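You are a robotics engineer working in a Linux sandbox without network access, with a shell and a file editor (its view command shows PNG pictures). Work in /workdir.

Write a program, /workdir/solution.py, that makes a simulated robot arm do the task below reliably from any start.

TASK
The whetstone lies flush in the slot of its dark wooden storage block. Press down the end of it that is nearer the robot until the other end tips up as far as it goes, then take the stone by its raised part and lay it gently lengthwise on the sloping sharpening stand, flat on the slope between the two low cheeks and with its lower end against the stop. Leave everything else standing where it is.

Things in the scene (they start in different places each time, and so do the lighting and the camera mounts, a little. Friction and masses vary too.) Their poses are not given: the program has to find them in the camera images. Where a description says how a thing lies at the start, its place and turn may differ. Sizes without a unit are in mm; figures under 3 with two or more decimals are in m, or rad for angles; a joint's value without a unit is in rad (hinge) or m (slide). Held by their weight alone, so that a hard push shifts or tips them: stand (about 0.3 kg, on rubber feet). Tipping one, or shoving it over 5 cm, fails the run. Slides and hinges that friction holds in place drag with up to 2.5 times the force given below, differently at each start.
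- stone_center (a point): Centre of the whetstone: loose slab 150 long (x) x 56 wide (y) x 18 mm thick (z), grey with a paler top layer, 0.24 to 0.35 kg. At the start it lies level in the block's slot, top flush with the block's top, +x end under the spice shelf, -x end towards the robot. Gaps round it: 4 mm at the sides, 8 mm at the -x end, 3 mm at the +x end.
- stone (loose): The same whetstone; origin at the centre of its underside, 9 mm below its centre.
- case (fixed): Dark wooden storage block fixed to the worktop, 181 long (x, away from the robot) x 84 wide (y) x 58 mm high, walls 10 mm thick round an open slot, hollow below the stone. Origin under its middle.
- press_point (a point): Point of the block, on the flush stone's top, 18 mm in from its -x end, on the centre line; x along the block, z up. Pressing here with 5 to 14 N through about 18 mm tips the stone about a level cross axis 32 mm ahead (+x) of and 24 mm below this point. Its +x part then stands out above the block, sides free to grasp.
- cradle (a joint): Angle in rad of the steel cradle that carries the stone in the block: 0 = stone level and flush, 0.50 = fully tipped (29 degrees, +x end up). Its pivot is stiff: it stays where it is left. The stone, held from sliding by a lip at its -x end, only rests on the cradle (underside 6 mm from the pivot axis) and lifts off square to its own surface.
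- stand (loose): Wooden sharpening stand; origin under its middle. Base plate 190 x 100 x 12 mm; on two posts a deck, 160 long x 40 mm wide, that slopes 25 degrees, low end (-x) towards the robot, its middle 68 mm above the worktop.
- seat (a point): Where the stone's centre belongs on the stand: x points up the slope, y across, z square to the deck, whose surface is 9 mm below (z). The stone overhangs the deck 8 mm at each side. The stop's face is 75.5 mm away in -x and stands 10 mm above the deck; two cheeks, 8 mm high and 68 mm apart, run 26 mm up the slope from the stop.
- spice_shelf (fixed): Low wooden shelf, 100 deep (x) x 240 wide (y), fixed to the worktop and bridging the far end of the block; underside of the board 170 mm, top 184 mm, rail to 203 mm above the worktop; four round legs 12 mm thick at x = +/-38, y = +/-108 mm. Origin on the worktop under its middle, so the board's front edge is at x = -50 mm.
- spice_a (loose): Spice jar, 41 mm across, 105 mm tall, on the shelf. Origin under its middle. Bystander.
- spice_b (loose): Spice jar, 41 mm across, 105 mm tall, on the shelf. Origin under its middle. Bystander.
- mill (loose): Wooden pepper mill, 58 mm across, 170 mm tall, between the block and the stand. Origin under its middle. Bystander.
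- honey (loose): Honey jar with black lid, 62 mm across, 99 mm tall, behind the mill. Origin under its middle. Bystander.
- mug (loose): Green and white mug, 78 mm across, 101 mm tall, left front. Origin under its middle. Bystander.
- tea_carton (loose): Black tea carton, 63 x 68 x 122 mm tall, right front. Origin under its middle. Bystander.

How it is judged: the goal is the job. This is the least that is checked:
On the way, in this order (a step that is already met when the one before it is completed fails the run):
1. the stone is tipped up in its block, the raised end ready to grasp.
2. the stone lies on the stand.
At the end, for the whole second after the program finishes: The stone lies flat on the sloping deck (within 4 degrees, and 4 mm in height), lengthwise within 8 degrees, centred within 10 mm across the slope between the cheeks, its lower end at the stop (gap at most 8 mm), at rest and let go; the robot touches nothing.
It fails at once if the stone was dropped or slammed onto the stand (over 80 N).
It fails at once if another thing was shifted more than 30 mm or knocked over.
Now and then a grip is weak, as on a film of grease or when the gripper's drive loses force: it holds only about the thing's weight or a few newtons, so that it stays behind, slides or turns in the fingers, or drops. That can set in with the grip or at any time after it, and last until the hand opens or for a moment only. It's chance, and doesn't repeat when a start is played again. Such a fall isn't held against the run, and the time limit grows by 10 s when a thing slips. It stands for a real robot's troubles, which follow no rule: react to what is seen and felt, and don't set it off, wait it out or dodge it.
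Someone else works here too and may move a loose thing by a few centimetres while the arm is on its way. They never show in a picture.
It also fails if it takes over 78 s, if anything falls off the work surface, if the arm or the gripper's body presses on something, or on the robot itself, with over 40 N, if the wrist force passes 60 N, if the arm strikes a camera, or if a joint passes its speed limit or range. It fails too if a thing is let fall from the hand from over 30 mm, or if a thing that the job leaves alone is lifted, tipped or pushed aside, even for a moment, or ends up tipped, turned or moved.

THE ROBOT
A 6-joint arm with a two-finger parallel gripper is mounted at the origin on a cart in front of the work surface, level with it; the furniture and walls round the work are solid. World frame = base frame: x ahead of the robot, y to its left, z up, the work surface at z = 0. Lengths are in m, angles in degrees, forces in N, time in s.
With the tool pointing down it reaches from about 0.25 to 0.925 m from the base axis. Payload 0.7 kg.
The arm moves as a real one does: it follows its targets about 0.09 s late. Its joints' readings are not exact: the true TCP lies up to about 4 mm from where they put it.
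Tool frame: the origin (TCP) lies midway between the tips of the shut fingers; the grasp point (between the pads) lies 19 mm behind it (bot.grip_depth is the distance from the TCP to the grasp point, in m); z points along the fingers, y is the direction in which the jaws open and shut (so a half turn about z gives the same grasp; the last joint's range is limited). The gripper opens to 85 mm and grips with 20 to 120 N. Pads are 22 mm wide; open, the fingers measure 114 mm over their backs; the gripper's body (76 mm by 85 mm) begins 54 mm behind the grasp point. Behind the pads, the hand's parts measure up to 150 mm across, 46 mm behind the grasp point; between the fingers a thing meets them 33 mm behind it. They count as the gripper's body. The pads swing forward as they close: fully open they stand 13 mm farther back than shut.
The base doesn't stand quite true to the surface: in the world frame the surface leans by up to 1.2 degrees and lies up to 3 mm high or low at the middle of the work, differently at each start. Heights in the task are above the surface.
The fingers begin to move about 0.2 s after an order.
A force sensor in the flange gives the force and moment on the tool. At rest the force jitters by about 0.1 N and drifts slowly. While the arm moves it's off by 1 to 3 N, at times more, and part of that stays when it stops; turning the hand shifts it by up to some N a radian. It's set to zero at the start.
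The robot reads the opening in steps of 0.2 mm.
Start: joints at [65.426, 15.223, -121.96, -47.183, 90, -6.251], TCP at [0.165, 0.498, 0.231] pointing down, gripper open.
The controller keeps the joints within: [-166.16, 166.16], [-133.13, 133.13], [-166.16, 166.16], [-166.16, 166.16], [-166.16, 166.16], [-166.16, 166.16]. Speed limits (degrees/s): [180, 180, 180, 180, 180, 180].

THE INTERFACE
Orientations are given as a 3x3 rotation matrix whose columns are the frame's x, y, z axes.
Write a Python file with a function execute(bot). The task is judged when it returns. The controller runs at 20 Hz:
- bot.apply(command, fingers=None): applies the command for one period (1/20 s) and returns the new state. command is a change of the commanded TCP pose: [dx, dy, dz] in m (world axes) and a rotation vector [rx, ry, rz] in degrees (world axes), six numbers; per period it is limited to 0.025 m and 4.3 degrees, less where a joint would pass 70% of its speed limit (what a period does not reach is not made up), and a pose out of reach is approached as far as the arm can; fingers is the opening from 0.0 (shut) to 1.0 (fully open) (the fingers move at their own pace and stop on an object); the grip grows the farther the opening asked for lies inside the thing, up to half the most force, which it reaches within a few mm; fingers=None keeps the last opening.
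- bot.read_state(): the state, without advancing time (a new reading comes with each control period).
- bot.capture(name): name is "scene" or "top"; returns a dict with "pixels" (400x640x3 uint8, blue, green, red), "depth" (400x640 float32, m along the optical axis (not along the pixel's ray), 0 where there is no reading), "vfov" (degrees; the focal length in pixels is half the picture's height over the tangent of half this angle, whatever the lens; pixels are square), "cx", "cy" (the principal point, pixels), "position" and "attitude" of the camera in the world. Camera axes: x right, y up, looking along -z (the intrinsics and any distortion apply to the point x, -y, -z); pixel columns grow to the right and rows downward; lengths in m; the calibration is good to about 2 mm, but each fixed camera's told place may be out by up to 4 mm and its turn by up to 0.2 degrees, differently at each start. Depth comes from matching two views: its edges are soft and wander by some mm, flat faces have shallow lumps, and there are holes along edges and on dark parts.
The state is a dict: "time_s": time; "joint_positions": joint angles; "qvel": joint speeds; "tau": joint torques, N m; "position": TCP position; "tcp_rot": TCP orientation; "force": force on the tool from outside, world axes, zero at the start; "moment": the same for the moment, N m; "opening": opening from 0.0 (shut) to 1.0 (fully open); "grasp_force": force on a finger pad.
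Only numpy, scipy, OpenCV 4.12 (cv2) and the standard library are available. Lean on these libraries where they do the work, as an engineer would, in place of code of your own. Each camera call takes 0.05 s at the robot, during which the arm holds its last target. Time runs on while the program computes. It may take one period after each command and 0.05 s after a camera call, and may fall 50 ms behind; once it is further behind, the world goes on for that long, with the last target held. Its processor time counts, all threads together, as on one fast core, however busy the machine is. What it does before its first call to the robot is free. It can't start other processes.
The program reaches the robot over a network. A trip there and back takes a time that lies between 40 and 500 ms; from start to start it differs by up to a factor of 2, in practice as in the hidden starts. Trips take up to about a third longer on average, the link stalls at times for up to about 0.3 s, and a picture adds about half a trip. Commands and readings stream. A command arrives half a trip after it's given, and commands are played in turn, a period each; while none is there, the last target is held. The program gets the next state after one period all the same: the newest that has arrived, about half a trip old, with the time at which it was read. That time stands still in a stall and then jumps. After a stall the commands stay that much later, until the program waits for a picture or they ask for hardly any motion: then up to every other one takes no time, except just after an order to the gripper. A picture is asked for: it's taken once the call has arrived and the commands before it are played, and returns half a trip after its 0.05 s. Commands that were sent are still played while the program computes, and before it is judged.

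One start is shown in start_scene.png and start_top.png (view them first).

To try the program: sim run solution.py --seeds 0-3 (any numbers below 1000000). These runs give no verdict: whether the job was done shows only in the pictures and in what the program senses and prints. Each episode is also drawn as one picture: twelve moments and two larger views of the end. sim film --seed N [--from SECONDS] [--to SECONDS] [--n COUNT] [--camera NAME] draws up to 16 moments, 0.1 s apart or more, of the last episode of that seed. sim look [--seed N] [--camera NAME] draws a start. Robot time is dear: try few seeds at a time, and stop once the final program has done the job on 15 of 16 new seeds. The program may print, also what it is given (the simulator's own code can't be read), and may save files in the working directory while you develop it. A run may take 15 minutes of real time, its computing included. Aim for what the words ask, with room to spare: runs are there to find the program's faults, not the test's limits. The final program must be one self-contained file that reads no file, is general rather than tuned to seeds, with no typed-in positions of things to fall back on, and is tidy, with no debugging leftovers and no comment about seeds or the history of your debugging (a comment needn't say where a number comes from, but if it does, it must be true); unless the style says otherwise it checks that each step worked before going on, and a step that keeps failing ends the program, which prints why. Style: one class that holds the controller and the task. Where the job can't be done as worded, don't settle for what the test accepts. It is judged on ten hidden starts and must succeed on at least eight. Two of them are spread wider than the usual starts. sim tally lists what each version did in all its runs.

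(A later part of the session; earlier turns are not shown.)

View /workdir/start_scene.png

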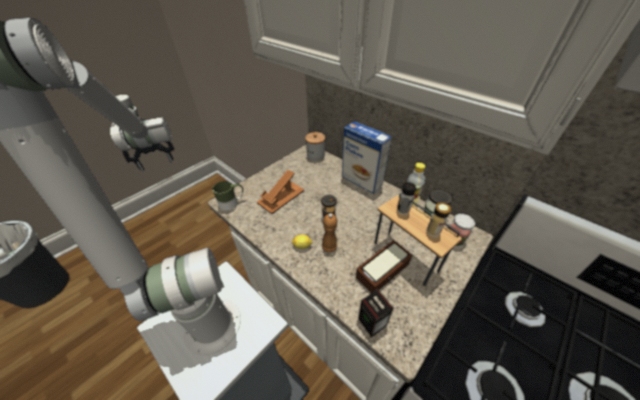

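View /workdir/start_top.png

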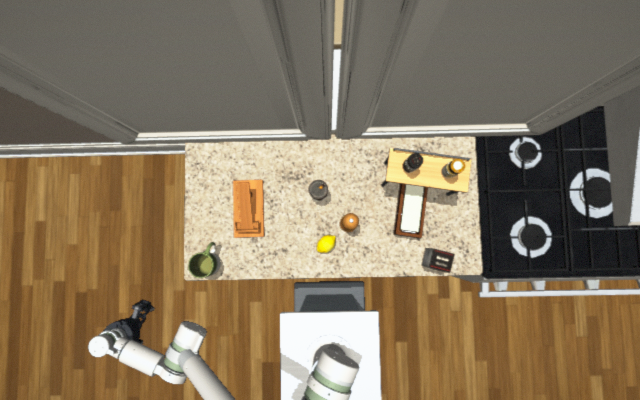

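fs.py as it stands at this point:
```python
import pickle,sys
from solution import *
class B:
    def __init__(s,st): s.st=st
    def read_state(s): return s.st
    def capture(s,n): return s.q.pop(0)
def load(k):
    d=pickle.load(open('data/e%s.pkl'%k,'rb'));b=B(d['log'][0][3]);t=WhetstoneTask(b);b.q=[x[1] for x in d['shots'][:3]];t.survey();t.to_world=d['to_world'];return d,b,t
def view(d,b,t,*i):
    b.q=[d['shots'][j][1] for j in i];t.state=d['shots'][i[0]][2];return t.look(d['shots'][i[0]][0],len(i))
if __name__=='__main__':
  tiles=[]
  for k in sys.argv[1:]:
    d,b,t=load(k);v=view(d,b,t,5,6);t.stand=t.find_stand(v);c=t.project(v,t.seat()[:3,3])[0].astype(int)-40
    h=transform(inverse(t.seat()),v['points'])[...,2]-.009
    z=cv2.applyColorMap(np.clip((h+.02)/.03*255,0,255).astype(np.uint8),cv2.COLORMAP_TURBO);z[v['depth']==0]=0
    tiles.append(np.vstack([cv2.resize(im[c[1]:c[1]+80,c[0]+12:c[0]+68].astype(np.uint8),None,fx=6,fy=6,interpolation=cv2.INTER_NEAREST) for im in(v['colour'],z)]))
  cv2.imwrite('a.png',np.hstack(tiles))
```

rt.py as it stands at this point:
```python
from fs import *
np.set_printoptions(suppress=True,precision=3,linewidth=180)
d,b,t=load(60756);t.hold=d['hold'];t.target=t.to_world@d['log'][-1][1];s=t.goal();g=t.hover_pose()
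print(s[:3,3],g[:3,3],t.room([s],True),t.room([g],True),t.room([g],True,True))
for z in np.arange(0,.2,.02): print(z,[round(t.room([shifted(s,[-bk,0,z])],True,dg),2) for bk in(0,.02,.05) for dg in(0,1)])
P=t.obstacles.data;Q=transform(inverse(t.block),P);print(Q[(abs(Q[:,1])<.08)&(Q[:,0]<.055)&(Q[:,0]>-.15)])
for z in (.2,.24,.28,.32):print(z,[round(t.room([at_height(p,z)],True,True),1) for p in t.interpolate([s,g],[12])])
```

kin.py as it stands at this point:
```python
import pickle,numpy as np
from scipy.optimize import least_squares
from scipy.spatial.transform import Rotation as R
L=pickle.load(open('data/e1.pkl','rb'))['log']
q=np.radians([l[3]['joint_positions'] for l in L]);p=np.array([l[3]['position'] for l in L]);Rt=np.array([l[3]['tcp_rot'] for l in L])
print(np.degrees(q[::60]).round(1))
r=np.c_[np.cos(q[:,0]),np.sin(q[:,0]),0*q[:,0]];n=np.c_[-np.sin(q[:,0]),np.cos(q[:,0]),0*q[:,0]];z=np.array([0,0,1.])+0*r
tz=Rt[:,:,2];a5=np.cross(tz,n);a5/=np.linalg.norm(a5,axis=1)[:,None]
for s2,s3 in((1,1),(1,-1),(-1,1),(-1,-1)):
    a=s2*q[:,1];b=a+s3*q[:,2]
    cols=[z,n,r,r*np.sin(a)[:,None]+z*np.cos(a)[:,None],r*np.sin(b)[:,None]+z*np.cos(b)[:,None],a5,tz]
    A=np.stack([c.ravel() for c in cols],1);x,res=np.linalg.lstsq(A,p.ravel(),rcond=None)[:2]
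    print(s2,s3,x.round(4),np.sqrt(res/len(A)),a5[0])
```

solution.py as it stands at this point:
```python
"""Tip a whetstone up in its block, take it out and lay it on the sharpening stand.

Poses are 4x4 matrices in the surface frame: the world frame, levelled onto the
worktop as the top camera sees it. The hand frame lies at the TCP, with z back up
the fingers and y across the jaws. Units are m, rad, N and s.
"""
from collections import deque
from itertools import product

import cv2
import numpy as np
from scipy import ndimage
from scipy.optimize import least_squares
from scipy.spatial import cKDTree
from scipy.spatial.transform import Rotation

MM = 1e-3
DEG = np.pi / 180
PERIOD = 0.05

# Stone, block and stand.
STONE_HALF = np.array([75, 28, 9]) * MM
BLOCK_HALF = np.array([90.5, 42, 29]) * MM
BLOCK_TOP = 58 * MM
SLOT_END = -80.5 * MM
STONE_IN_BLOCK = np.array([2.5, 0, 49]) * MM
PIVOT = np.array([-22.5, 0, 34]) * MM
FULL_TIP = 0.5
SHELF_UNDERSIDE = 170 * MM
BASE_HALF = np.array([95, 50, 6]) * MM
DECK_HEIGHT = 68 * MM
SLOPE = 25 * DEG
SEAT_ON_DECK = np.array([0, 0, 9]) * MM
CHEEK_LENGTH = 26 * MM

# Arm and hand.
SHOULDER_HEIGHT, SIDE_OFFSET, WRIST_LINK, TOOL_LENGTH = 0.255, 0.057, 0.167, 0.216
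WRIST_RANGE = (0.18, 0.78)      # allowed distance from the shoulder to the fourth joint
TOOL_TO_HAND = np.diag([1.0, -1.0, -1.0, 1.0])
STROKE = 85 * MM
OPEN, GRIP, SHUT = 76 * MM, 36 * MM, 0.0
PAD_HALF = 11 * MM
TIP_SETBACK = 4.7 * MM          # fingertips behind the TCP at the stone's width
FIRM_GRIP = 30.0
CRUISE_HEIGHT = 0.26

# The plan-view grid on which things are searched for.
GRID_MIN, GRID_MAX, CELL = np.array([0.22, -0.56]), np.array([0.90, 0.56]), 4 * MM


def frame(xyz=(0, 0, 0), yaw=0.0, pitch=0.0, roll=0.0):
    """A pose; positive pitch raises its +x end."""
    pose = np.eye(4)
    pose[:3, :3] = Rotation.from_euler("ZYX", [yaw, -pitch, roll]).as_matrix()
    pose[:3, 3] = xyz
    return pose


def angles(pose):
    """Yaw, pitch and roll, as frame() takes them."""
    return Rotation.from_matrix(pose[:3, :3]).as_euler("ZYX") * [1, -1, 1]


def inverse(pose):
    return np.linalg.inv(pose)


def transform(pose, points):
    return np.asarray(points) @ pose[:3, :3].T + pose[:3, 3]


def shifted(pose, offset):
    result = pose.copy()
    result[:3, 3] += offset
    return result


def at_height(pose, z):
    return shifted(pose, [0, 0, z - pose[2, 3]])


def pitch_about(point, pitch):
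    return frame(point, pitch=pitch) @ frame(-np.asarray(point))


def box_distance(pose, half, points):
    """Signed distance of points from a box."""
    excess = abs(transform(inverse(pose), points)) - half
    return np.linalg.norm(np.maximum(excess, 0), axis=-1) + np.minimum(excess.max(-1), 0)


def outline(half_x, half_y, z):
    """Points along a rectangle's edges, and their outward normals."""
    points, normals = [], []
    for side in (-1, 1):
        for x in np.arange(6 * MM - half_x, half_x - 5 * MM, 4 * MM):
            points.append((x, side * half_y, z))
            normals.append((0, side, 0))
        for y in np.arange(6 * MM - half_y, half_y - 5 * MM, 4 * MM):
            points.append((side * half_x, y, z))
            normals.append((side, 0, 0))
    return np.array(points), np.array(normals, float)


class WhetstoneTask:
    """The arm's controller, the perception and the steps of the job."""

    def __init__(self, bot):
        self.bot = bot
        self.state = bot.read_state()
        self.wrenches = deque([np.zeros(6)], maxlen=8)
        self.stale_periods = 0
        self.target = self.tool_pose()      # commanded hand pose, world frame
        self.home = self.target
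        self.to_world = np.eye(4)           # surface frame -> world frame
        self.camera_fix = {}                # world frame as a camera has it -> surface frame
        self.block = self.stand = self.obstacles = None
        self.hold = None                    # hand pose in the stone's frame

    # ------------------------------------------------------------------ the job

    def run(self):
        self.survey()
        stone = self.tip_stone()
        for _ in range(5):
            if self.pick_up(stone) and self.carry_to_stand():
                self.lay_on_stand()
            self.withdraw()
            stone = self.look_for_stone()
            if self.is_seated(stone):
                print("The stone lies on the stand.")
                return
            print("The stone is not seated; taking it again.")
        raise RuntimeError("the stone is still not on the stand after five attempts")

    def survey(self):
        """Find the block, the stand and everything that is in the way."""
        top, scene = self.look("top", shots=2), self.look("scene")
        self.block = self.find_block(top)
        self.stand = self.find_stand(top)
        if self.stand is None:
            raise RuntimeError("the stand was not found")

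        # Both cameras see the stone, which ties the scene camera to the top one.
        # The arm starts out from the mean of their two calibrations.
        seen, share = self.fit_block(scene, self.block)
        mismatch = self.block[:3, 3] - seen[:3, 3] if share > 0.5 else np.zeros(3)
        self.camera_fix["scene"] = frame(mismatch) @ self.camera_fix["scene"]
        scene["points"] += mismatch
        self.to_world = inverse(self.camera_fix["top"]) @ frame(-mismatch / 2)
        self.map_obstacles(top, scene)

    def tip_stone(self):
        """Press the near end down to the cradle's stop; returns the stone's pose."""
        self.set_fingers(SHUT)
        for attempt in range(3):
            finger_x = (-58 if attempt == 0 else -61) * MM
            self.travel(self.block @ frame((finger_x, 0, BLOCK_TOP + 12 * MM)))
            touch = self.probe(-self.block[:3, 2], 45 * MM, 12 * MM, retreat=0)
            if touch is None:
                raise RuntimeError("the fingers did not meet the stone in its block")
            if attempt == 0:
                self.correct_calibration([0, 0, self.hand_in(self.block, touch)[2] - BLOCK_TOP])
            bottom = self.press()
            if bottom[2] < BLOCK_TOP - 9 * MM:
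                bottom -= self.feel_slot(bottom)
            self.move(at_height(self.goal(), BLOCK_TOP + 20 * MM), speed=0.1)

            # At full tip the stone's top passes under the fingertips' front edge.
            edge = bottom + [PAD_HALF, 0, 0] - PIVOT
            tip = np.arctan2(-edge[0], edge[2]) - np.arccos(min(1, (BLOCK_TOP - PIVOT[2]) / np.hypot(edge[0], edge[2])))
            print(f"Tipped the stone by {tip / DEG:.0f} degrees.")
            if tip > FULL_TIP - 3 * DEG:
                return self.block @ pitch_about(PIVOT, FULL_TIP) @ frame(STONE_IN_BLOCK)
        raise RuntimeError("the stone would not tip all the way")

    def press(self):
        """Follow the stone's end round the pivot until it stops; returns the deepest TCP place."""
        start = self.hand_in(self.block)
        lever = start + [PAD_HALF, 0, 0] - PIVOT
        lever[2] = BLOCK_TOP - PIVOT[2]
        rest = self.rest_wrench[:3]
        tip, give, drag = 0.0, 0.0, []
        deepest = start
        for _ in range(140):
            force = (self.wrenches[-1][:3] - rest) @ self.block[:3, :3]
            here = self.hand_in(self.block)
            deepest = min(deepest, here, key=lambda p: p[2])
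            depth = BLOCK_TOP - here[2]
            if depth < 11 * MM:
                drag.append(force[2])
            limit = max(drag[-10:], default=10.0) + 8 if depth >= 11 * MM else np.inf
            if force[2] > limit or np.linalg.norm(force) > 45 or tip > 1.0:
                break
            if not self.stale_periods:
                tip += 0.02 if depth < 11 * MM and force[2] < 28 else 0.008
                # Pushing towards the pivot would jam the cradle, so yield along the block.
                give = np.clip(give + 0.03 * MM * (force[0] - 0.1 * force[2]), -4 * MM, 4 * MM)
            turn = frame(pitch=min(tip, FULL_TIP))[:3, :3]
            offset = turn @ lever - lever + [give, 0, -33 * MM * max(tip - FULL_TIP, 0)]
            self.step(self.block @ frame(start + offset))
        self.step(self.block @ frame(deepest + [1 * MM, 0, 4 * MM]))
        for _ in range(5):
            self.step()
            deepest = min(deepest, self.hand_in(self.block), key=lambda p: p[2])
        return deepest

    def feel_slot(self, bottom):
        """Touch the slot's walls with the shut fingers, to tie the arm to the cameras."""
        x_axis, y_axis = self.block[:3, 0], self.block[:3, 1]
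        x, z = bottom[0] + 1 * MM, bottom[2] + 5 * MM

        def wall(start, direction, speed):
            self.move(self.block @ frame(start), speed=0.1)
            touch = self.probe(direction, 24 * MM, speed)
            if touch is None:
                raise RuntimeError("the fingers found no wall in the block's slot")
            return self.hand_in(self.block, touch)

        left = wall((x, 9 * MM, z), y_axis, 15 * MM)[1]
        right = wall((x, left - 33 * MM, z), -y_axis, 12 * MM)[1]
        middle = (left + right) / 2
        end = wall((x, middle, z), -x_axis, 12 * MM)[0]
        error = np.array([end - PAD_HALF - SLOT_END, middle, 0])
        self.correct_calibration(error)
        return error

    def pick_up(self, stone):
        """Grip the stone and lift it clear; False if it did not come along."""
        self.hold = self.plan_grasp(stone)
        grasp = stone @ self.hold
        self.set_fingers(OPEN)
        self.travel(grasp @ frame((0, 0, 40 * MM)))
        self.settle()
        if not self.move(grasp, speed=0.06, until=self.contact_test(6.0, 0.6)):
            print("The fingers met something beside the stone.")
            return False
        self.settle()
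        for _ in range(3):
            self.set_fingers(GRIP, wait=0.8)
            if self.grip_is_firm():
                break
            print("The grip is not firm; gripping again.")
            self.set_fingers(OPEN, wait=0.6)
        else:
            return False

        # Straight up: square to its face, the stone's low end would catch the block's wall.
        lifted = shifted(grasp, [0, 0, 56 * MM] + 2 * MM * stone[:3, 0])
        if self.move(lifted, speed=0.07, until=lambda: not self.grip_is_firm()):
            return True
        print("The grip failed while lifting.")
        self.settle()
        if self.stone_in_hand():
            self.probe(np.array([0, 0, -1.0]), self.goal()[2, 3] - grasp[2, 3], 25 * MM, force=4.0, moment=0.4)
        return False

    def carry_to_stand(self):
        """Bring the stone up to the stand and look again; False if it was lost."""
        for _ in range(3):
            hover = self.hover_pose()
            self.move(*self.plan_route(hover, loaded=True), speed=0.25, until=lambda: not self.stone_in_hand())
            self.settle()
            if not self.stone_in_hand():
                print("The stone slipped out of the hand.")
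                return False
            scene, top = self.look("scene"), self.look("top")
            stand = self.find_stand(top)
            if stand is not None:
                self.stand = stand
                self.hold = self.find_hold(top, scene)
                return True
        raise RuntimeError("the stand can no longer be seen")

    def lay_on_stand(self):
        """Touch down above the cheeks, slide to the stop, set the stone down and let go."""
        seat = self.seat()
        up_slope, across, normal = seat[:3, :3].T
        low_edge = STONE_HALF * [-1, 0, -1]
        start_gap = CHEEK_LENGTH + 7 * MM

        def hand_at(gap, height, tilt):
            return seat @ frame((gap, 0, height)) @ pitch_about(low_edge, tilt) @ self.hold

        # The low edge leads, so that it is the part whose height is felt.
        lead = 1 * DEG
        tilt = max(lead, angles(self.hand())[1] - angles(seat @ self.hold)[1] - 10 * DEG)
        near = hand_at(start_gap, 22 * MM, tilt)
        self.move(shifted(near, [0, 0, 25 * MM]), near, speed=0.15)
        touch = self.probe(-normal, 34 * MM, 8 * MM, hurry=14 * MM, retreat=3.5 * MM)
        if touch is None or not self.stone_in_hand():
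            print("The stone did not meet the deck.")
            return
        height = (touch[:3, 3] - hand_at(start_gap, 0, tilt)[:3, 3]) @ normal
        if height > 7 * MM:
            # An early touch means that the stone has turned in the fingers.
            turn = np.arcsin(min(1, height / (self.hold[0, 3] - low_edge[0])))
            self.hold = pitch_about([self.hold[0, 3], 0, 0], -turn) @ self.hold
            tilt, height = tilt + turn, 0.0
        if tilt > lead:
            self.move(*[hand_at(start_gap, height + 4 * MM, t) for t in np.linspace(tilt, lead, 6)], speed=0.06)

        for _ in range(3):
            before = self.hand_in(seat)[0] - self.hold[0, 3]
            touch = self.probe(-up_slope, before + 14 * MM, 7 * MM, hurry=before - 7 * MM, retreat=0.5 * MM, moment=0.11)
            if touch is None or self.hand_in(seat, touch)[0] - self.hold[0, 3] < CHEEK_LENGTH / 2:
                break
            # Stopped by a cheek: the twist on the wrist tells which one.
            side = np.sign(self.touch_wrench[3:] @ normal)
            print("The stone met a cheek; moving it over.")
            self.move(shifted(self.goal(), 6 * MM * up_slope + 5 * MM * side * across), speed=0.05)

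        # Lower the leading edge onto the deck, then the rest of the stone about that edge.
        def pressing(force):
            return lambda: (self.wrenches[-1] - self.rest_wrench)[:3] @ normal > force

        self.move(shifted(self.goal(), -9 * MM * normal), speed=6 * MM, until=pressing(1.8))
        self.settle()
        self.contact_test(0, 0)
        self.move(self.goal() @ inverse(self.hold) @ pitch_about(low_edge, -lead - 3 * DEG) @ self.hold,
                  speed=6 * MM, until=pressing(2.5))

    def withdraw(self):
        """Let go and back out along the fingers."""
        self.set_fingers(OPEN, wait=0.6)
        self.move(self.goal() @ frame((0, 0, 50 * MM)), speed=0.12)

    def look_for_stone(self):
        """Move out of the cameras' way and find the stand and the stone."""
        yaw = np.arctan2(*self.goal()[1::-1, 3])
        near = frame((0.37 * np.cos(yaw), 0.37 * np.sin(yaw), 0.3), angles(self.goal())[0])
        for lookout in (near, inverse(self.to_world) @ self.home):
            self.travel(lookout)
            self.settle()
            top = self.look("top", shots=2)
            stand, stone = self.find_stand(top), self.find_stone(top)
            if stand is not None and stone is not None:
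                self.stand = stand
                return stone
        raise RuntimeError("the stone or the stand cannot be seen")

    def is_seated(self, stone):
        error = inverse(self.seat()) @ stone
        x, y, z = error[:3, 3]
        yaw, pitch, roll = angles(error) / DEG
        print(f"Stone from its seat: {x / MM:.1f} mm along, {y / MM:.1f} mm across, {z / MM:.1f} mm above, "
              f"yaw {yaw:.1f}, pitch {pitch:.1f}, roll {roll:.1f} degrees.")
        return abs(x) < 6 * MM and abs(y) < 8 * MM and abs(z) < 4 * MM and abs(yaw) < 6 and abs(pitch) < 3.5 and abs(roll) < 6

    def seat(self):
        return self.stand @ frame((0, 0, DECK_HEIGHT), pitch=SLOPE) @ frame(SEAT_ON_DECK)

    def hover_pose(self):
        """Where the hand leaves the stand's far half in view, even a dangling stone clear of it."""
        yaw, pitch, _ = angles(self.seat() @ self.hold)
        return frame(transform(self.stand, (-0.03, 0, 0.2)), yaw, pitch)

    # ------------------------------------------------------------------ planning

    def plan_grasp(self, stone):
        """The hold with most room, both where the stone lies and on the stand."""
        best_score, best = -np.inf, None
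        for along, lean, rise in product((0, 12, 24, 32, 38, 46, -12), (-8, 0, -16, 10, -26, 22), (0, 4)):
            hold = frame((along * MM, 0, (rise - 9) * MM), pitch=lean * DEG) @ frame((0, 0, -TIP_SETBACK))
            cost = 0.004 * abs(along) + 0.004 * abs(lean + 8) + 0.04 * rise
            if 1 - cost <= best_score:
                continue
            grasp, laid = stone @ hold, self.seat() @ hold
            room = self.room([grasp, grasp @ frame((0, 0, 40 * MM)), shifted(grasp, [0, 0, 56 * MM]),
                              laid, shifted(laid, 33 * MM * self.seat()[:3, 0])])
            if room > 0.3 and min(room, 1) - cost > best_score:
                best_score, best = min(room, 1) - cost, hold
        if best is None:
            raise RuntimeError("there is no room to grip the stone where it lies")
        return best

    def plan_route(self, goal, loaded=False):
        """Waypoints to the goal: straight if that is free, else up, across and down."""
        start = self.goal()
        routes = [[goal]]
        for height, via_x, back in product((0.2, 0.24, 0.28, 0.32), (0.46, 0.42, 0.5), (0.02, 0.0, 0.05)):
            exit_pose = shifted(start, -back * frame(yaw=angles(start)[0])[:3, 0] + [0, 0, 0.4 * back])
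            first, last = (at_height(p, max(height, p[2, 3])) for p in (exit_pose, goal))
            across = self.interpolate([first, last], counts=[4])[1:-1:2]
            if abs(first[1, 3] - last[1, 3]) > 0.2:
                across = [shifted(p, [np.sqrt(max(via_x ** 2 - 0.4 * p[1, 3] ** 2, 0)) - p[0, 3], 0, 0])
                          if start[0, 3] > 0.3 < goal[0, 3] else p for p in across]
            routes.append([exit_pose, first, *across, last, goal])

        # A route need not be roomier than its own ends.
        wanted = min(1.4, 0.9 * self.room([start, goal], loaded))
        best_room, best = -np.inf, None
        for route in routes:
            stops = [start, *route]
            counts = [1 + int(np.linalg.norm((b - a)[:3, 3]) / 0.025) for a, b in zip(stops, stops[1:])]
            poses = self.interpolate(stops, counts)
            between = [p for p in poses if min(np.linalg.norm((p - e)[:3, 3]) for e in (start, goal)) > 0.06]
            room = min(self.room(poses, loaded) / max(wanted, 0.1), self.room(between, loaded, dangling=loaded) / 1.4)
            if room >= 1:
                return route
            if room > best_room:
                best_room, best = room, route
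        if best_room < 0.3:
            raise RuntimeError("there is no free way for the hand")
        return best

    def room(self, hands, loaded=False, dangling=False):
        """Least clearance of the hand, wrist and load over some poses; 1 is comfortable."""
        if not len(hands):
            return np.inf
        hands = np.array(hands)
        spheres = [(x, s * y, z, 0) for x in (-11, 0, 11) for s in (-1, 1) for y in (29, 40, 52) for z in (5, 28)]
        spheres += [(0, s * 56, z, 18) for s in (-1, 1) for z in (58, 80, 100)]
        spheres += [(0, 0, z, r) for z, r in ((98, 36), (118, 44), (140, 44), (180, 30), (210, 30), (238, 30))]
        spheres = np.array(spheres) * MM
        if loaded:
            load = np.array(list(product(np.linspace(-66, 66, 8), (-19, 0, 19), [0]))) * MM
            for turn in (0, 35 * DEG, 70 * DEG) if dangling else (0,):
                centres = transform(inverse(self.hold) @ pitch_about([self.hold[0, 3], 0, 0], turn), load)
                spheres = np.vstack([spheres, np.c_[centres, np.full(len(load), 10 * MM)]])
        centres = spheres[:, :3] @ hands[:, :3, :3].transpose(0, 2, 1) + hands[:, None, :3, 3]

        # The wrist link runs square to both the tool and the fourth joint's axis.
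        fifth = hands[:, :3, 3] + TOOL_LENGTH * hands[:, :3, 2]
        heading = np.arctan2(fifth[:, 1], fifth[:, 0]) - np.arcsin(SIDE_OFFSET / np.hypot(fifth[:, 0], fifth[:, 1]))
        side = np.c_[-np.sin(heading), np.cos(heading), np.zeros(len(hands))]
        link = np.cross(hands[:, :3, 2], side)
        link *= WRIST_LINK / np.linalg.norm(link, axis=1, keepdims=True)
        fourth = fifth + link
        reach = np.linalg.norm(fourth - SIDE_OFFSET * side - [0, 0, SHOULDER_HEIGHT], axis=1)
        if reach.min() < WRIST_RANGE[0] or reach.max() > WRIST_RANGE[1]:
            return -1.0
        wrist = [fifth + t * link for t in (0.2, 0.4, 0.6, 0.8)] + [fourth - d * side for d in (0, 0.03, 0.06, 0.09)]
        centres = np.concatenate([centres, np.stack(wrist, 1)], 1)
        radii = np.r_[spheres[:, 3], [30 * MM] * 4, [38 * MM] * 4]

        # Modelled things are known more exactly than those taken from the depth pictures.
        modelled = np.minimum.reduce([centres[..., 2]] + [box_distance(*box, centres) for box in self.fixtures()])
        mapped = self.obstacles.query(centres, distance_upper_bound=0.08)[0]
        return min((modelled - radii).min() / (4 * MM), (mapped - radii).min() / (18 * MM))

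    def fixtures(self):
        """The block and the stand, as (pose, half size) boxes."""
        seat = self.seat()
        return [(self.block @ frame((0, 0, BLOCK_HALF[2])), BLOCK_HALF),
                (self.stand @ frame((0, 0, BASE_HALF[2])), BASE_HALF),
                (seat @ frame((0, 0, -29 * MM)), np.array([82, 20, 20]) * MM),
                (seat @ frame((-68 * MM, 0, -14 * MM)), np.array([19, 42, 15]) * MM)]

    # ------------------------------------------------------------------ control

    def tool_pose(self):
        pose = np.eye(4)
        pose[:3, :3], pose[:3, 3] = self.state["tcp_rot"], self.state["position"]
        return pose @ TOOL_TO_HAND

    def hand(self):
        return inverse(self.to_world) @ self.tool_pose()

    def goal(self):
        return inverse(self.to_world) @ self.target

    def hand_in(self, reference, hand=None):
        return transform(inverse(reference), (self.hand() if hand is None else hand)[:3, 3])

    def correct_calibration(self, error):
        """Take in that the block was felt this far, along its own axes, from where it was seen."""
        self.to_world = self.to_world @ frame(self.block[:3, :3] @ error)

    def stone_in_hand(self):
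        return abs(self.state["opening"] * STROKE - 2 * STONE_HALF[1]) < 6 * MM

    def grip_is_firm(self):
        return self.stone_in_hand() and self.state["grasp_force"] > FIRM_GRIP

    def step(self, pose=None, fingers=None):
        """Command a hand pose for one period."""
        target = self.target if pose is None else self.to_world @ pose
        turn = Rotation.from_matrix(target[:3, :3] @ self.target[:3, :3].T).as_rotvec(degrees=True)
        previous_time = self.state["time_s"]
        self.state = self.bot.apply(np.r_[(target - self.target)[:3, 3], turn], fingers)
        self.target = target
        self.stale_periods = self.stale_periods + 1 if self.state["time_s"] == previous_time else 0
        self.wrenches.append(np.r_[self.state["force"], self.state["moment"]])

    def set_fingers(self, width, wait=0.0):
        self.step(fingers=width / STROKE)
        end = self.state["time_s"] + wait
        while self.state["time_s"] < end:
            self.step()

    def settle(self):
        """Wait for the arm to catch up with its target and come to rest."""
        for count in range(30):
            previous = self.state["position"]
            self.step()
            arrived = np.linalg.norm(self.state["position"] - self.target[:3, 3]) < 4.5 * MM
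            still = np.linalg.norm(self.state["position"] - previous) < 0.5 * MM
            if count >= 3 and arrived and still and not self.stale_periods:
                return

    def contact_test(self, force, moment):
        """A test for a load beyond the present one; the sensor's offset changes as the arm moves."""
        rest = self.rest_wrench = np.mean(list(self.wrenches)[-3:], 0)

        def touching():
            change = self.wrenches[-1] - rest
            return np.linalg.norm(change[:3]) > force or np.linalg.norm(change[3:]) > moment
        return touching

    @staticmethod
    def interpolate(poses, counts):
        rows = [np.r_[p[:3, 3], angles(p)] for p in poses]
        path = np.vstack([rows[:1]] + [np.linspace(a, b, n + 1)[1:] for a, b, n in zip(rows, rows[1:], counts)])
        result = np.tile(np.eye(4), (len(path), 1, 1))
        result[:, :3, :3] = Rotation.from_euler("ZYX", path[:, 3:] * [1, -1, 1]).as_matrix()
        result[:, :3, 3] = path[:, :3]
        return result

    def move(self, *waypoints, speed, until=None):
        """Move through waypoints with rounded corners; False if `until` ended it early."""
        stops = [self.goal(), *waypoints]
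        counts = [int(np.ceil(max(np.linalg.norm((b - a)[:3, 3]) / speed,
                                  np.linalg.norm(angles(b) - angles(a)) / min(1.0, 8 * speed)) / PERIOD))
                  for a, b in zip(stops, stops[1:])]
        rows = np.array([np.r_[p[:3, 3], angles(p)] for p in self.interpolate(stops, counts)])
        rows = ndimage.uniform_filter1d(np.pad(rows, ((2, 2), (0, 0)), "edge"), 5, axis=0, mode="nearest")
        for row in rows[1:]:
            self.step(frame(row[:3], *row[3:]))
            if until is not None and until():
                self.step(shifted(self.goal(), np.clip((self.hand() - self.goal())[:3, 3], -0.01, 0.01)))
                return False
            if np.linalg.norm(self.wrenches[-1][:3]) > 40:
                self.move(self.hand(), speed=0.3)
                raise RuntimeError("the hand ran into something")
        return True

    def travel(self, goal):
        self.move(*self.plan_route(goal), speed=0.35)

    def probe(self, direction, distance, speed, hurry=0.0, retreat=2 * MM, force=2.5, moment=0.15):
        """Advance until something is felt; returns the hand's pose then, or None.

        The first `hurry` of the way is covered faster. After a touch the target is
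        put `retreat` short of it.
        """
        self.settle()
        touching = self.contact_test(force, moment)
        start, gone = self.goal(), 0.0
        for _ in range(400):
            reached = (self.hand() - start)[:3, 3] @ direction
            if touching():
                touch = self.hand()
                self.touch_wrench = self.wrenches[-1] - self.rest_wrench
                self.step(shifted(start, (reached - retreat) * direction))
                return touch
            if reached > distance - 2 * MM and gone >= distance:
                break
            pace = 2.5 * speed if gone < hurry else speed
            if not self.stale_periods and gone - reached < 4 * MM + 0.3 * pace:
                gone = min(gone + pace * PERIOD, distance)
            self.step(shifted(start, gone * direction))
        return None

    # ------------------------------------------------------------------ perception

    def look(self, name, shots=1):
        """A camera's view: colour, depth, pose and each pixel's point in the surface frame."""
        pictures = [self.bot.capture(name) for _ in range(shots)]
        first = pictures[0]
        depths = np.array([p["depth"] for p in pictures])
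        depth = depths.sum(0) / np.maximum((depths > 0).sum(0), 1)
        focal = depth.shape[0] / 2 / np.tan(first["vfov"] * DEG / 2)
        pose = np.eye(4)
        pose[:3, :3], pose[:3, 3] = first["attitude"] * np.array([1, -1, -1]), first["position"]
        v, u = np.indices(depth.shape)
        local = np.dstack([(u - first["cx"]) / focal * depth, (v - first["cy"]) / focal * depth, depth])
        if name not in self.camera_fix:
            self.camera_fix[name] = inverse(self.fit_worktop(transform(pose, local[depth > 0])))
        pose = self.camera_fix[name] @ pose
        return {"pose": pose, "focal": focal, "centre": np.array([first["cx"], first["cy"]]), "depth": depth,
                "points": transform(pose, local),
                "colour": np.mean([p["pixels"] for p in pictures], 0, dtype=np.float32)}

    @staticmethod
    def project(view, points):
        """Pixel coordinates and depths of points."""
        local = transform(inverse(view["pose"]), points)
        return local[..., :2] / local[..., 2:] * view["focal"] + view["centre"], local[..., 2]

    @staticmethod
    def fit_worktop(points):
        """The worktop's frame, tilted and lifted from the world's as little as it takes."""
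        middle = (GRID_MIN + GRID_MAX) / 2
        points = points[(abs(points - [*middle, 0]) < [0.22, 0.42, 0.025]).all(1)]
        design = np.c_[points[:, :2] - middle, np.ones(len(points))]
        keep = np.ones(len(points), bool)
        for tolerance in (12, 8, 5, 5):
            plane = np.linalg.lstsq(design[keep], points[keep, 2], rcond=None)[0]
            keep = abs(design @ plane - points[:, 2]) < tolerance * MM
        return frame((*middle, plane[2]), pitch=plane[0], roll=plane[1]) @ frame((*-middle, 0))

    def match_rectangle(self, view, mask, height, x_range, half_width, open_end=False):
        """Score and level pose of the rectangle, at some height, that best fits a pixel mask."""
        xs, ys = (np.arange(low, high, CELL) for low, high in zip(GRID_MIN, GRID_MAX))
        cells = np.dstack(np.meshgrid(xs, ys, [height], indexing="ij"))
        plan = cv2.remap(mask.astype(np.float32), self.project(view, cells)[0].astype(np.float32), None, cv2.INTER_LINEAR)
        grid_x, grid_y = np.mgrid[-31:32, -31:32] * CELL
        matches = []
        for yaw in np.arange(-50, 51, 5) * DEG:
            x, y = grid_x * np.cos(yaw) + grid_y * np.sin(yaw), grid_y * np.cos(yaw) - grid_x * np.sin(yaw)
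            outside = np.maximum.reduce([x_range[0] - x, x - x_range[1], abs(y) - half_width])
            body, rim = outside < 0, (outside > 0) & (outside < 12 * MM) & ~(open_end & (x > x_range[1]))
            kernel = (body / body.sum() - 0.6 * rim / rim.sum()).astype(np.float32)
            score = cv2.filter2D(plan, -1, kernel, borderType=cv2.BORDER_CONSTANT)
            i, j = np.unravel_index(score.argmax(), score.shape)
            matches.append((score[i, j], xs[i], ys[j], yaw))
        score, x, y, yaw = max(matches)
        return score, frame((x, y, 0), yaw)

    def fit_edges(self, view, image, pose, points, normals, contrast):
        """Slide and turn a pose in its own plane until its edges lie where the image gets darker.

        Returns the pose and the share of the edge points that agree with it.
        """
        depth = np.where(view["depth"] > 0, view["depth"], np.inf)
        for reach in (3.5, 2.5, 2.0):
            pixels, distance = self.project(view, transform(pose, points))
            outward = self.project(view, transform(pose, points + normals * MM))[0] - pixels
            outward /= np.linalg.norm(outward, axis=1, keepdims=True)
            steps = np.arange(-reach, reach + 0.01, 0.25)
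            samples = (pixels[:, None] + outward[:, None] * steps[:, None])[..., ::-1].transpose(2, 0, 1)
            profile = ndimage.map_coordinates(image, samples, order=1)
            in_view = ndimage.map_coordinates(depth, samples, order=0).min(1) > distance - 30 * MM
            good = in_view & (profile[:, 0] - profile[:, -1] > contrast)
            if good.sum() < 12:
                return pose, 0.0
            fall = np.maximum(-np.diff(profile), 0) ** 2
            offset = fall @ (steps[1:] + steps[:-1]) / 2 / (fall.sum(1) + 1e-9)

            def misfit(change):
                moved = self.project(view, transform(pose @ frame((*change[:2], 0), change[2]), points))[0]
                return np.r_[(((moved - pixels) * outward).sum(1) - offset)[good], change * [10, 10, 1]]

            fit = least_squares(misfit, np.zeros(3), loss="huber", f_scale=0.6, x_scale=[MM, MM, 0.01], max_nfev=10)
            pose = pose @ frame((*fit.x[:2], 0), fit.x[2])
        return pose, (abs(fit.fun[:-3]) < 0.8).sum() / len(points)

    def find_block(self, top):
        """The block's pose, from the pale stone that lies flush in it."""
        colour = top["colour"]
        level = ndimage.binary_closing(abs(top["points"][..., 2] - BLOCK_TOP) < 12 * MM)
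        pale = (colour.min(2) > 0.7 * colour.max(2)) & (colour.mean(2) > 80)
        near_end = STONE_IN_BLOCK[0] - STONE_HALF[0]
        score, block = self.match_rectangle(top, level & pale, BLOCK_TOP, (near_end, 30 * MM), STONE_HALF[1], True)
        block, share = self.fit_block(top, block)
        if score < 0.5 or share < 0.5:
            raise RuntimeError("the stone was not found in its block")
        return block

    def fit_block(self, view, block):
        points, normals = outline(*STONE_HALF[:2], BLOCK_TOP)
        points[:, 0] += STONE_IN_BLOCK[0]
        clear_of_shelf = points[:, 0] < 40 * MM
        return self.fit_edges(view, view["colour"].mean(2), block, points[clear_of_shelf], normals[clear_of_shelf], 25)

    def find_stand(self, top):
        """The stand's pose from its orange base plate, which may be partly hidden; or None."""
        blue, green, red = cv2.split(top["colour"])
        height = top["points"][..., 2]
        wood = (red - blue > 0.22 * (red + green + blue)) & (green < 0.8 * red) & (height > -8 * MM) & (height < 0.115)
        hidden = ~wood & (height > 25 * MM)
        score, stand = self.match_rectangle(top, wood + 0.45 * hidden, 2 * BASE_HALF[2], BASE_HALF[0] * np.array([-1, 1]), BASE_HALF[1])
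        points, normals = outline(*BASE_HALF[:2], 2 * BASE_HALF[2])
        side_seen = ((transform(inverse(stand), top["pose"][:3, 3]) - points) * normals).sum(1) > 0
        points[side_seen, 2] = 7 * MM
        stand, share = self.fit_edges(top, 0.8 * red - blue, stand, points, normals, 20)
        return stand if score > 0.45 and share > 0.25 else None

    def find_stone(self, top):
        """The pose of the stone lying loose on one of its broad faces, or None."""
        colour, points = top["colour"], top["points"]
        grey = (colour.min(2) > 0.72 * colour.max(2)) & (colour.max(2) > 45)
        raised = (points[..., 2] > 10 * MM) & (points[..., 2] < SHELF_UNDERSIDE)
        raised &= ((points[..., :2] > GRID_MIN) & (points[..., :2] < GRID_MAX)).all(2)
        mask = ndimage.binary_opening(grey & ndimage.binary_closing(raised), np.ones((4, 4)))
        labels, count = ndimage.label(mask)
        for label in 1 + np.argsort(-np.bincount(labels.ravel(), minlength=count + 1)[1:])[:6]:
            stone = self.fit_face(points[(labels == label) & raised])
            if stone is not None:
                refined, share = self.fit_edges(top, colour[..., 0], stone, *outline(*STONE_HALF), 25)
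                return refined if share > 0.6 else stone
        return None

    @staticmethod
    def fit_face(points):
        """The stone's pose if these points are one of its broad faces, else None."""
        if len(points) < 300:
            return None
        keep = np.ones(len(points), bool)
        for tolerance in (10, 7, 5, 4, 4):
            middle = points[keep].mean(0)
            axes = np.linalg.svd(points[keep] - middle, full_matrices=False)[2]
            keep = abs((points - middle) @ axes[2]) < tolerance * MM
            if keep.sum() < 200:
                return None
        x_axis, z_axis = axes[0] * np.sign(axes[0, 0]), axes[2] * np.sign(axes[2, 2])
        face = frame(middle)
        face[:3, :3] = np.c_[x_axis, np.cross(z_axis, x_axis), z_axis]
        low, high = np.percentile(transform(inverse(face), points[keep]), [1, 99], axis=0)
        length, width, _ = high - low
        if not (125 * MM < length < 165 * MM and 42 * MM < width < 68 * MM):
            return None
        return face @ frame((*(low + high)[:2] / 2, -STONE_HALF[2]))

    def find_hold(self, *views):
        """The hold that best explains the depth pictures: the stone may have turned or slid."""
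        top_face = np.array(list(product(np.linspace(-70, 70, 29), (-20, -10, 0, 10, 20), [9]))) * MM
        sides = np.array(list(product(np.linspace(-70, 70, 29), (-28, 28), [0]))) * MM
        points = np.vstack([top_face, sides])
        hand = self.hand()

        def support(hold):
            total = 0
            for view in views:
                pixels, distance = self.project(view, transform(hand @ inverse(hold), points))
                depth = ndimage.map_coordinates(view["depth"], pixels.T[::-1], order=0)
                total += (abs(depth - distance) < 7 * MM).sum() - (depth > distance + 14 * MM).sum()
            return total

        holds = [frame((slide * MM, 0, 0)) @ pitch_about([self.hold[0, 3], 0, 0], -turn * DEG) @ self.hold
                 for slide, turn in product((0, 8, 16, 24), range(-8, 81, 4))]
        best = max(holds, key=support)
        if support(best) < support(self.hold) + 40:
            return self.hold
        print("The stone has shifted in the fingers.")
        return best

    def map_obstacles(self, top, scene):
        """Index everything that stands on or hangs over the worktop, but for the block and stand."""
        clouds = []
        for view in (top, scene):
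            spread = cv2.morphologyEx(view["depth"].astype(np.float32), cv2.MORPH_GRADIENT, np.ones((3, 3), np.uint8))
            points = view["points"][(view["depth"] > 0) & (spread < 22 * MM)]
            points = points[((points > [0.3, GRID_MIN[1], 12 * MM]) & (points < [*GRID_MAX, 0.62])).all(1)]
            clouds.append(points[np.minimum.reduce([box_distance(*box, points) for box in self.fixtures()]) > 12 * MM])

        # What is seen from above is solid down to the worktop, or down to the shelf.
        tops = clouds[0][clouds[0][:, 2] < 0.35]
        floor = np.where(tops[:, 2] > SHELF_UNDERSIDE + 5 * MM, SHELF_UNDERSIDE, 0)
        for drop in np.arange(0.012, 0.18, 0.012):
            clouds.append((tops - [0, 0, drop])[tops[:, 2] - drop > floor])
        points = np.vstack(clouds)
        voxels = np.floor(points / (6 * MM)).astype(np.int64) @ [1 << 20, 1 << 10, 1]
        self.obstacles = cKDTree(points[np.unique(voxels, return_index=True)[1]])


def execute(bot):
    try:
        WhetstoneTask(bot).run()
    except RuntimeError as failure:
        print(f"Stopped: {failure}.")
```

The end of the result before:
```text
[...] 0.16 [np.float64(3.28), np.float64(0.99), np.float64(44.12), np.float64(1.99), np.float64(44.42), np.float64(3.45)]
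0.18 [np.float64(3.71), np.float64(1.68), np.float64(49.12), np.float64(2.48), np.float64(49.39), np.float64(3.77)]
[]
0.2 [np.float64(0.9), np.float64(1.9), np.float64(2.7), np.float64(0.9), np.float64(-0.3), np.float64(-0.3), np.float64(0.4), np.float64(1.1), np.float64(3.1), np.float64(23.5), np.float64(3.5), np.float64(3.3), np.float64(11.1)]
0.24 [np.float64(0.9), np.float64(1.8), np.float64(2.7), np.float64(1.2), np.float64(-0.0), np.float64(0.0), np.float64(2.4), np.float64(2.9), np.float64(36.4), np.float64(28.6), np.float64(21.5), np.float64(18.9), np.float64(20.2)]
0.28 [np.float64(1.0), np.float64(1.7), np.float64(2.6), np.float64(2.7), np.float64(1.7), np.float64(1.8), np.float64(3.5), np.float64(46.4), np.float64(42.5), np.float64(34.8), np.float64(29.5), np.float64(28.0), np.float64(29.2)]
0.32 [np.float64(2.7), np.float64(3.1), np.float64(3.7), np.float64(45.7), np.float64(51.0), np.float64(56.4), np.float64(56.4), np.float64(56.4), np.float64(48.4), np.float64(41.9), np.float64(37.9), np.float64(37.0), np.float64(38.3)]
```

```bash
cd /workdir; python3 - <<'E'
s=open('solution.py').read()
def rep(a,b,n=1):
    global s
    assert s.count(a)>=1,a
    s=s.replace(a,b)
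def span(a,b,new):
    global s
    i=s.index(a);j=s.index(b,i);s=s[:i]+new+s[j:]
rep("PAD_HALF = 11 * MM\n","PAD_HALF = 11 * MM\nTIP_EDGE = 7.5 * MM             # from the fingertip's middle to where it meets the tipped stone\nSENSOR_HEIGHT = 0.18            # of the force sensor above the TCP\n")
rep("CRUISE_HEIGHT = 0.26\n","")
rep("SLOT_END = -80.5 * MM\n","SLOT_END = -80.5 * MM\nLIP = 2 * MM                    # the cradle's bright lip lengthens the stone's image\n")
rep("        points[:, 0] += STONE_IN_BLOCK[0]\n","        points[:, 0] += STONE_IN_BLOCK[0] - LIP\n")
span("        for attempt in range(3):\n            finger_x","    def press(self)",'''        for attempt in range(3):
            finger_x = (-56 if attempt == 0 else -60) * MM
            self.travel(self.block @ frame((finger_x, 0, BLOCK_TOP + 14 * MM)))
            touch = self.probe(-self.block[:3, 2], 40 * MM, 12 * MM, force=2.5, retreat=0)
            if touch is None:
                raise RuntimeError("the fingers did not meet the stone in its block")
            if attempt == 0:
                self.correct_calibration([0, 0, self.hand_in(self.block, touch)[2] - BLOCK_TOP])
            bottom = self.press()
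            if bottom[2] < BLOCK_TOP - 12 * MM:
                bottom -= self.feel_slot(bottom)
            self.move(at_height(self.goal(), BLOCK_TOP + 20 * MM), speed=0.1)

            # The stone's top passes under the fingertip, at a fixed distance from the pivot.
            x, _, z = bottom + [TIP_EDGE, 0, 0] - PIVOT
            tip = np.arctan2(-x, z) - np.arccos(min(1, (BLOCK_TOP - PIVOT[2]) / np.hypot(x, z)))
            print(f"Tipped the stone by {tip / DEG:.0f} degrees.")
            if tip > FULL_TIP - 3 * DEG:
                return self.block @ pitch_about(PIVOT, FULL_TIP) @ frame(STONE_IN_BLOCK)
        raise RuntimeError("the stone would not tip all the way")

''')
rep("lever = start + [PAD_HALF, 0, 0] - PIVOT","lever = start + [TIP_EDGE, 0, 0] - PIVOT")
rep("if depth < 11 * MM:\n                drag","if depth < 13 * MM:\n                drag")
rep("if depth >= 11 * MM else","if depth >= 13 * MM else")
rep("0.02 if depth < 11 * MM","0.02 if depth < 12 * MM")
rep("deepest + [1 * MM, 0, 4 * MM]","deepest + [3 * MM, 0, 6 * MM]")
span("        x_axis, y_axis = self.block","    def pick_up",'''        x_axis, y_axis = self.block[:3, 0], self.block[:3, 1]
        z = bottom[2] + 7 * MM

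        def wall(x, y, direction):
            self.move(self.block @ frame((x, y, z)), speed=0.1)
            touch = self.probe(direction, 22 * MM, 12 * MM, force=1.5)
            if touch is None:
                raise RuntimeError("the fingers found no wall in the block's slot")
            return self.hand_in(self.block, touch)

        end = wall(bottom[0] + 4 * MM, 0, -x_axis)[0]
        left = wall(end + 5 * MM, 9 * MM, y_axis)[1]
        right = wall(end + 5 * MM, max(left - 33 * MM, -16 * MM) if left > 17 * MM else -9 * MM, -y_axis)[1]
        error = np.array([end - PAD_HALF - SLOT_END, (left + right) / 2, 0])
        if abs(error).max() > 14 * MM or not 33 * MM < left - right < 45 * MM:
            raise RuntimeError("the block's slot is not where the cameras put it")
        self.move(self.block @ frame((end + 5 * MM, right + 5 * MM, z)), speed=0.1)
        self.correct_calibration(error)
        return error

''')
rep("right = wall(end + 5 * MM, max(left - 33 * MM, -16 * MM) if left > 17 * MM else -9 * MM, -y_axis)[1]","right = wall(end + 5 * MM, left - 32 * MM, -y_axis)[1]")
rep('''        if not self.move(grasp, speed=0.06, until=self.contact_test(6.0, 0.6)):''','''        self.zero_sensor()
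        if not self.move(grasp, speed=0.06, until=lambda: self.resistance(-grasp[:3, 2]) > 5):''')
rep("25 * MM, force=4.0, moment=0.4)","25 * MM, force=4.0)")
rep("touch = self.probe(-normal, 34 * MM, 8 * MM, hurry=14 * MM, retreat=3.5 * MM)","touch = self.probe(-normal, 34 * MM, 8 * MM, force=1.5, at=edge, hurry=13 * MM, retreat=3.5 * MM)")
rep("        start_gap = CHEEK_LENGTH + 7 * MM\n","        edge = transform(inverse(self.hold), low_edge)\n        start_gap = CHEEK_LENGTH + 7 * MM\n")
rep("7 * MM, hurry=before - 7 * MM, retreat=0.5 * MM, moment=0.11)","7 * MM, force=0.9, at=edge,\n                               hurry=before - 7 * MM, retreat=0.5 * MM)")
span("        def pressing(force)","    def withdraw",'''        self.move(shifted(self.goal(), -9 * MM * normal), speed=6 * MM, until=lambda: self.load()[:3] @ normal > 1.8)
        self.settle()
        self.zero_sensor()
        self.move(self.goal() @ inverse(self.hold) @ pitch_about(low_edge, -lead - 3 * DEG) @ self.hold,
                  speed=6 * MM, until=lambda: self.load()[:3] @ normal > 2.5)

''')
span("    def contact_test","    @staticmethod\n    def interpolate",'''    def zero_sensor(self):
        """Take the present reading as no load; the sensor's offset changes as the arm moves."""
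        self.rest_wrench = np.mean(list(self.wrenches)[-3:], 0)

    def load(self):
        return self.wrenches[-1] - self.rest_wrench

    def resistance(self, direction, at=(0, 0, 0)):
        """The force against a direction at a point of the hand frame, fitted to force and moment."""
        arm = self.hand()[:3, :3] @ (np.asarray(at) - [0, 0, SENSOR_HEIGHT])
        unit = -np.r_[direction, np.cross(arm, direction)]
        weighted = unit / WRENCH_NOISE ** 2
        return weighted @ self.load() / (weighted @ unit)

''')
rep("FIRM_GRIP = 30.0\n","WRENCH_NOISE = np.repeat([0.5, 0.025], 3)\nFIRM_GRIP = 30.0\n")
rep("        self.stale_periods = 0\n        self.target","        self.rest_wrench = self.touch_wrench = np.zeros(6)\n        self.stale_periods = 0\n        self.target")
rep("        rest = self.rest_wrench[:3]\n","")
rep("(self.wrenches[-1][:3] - rest) @","self.load()[:3] @")
rep("speed, hurry=0.0, retreat=2 * MM, force=2.5, moment=0.15):","speed, force, at=(0, 0, 0), hurry=0.0, retreat=2 * MM):")
rep("Advance until something is felt;","Advance until `force` is felt at the point `at`;")
rep("        touching = self.contact_test(force, moment)\n","        self.zero_sensor()\n")
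rep("        for _ in range(400):","        for _ in range(int((distance / speed + 1.5) / PERIOD)):")
rep("            if touching():\n","            if self.resistance(direction, at) > force or np.linalg.norm(self.load()[:3]) > 8:\n")
rep("self.touch_wrench = self.wrenches[-1] - self.rest_wrench","self.touch_wrench = self.load()")
rep('''        floor = np.where(tops[:, 2] > SHELF_UNDERSIDE + 5 * MM, SHELF_UNDERSIDE, 0)
''','''        shelf = cKDTree(tops[tops[:, 2] > SHELF_UNDERSIDE + 9 * MM, :2])
        floor = np.where(shelf.query(tops[:, :2])[0] < 15 * MM, SHELF_UNDERSIDE, 0)
''')
rep("stone = self.fit_face(points[(labels == label) & raised])","stone = self.fit_face(points, (labels == label) & raised)")
span("    def fit_face(points)","    def find_hold",'''    def fit_face(points, region):
        """The stone's pose if the largest flat patch in a pixel region is a broad face of it, else None."""
        inside = points[region]
        if len(inside) < 300:
            return None
        a, b, c = inside[np.random.default_rng(0).integers(len(inside), size=(3, 200))]
        normals = np.cross(b - a, c - a)
        normals /= np.linalg.norm(normals, axis=1, keepdims=True) + 1e-12
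        close = abs(inside @ normals.T - (a * normals).sum(1)) < 3 * MM
        best = np.argmax(close.sum(0) * (abs(normals[:, 2]) > 0.3))
        middle, normal = a[best], normals[best]
        for _ in range(2):
            labels, count = ndimage.label(ndimage.binary_closing(region & (abs((points - middle) @ normal) < 5 * MM)))
            patch = labels == 1 + np.argmax(np.bincount(labels.ravel(), minlength=2)[1:])
            core = points[ndimage.binary_erosion(patch, iterations=2) & region]
            if len(core) < 120:
                return None
            middle = core.mean(0)
            along, _, normal = np.linalg.svd(core - middle, full_matrices=False)[2]
        along, normal = along * np.sign(along[0]), normal * np.sign(normal[2])
        face = frame(middle)
        face[:3, :3] = np.c_[along, np.cross(normal, along), normal]
        low, high = np.percentile(transform(inverse(face), points[patch & region]), [1, 99], axis=0)
        length, width, _ = high - low
        if not (125 * MM < length < 165 * MM and 40 * MM < width < 68 * MM):
            return None
        return face @ frame((*(low + high)[:2] / 2, -STONE_HALF[2]))

''')
open('solution.py','w').write(s)
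E
cat > t2.py <<'E'
from fs import *
import time
np.set_printoptions(suppress=True,precision=1,linewidth=180)
for k in sys.argv[1:]:
    d,b,t=load(k);S=d['shots']
    for i in range(5,len(S)-1):
        if S[i][0]==S[i+1][0]=='top' and S[i-1][0]=='top':
            v=view(d,b,t,i,i+1);t0=time.process_time();t.stand=t.find_stand(v);s=t.find_stone(v);print(k,i,round(time.process_time()-t0,2),end=' ');print(t.is_seated(s) if s is not None else None)
d=pickle.load(open('data/e1.pkl','rb'));g=pickle.load(open('data/g0.pkl','rb'));b=B(g['s']);b.q=g['top'][:2]+g['scene'][:1];t=WhetstoneTask(b);t.survey()
for k in('pressed','hi','hover','end'):
    b.q=[d['shots'][k]['top']];s=t.find_stone(t.look('top'))
    if s is not None: e=inverse(t.block)@s;print(k,e[:3,3]*1e3,angles(e)/DEG)
E
python3 t2.py 116 35759 26797 17202 2; python3 rt.py | head -3
```

```text
116 5 0.1 Stone from its seat: 2.0 mm along, -0.8 mm across, 1.4 mm above, yaw 0.9, pitch 1.2, roll 5.3 degrees.
True
35759 5 0.12 Stone from its seat: 1.2 mm along, 3.3 mm across, -0.0 mm above, yaw -0.1, pitch -0.0, roll -5.3 degrees.
True
26797 5 0.12 Stone from its seat: 2.4 mm along, 2.7 mm across, 2.4 mm above, yaw 0.7, pitch -0.0, roll -3.1 degrees.
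True
26797 9 0.2 Stone from its seat: 3.7 mm along, -0.3 mm across, 4.0 mm above, yaw -4.3, pitch 0.1, roll 8.4 degrees.
False
26797 10 0.2 Stone from its seat: 3.4 mm along, -7.5 mm across, 2.6 mm above, yaw -6.2, pitch 0.9, roll 3.9 degrees.
False
26797 11 0.18 Stone from its seat: 4.2 mm along, -6.6 mm across, 0.8 mm above, yaw -5.2, pitch 0.5, roll 0.7 degrees.
True
17202 5 0.12 Stone from its seat: 1.4 mm along, -0.1 mm across, 0.5 mm above, yaw 0.6, pitch 0.5, roll 0.6 degrees.
True
2 5 0.12 Stone from its seat: 1.3 mm along, 1.8 mm across, 0.1 mm above, yaw -0.2, pitch 0.1, roll 2.2 degrees.
True
hi [-5.3 -1.9 58.5] [-1.6 28.8  2.5]
hover [-5.6 -1.  60.5] [-1.7 27.7  6.1]
end [-5.6 -1.3 60.7] [-1.  27.8 -0.7]
[ 0.488 -0.236  0.119] [0.471 0.335 0.2  ] 0.8933896470112251 31.491358916036035 11.122556131562563
0.0 [np.float64(0.89), np.float64(-8.28), np.float64(1.55), np.float64(-8.28), np.float64(2.55), np.float64(-8.28)]
0.02 [np.float64(0.1), np.float64(-3.28), np.float64(1.11), np.float64(-3.28), np.float64(2.63), np.float64(-3.28)]
```

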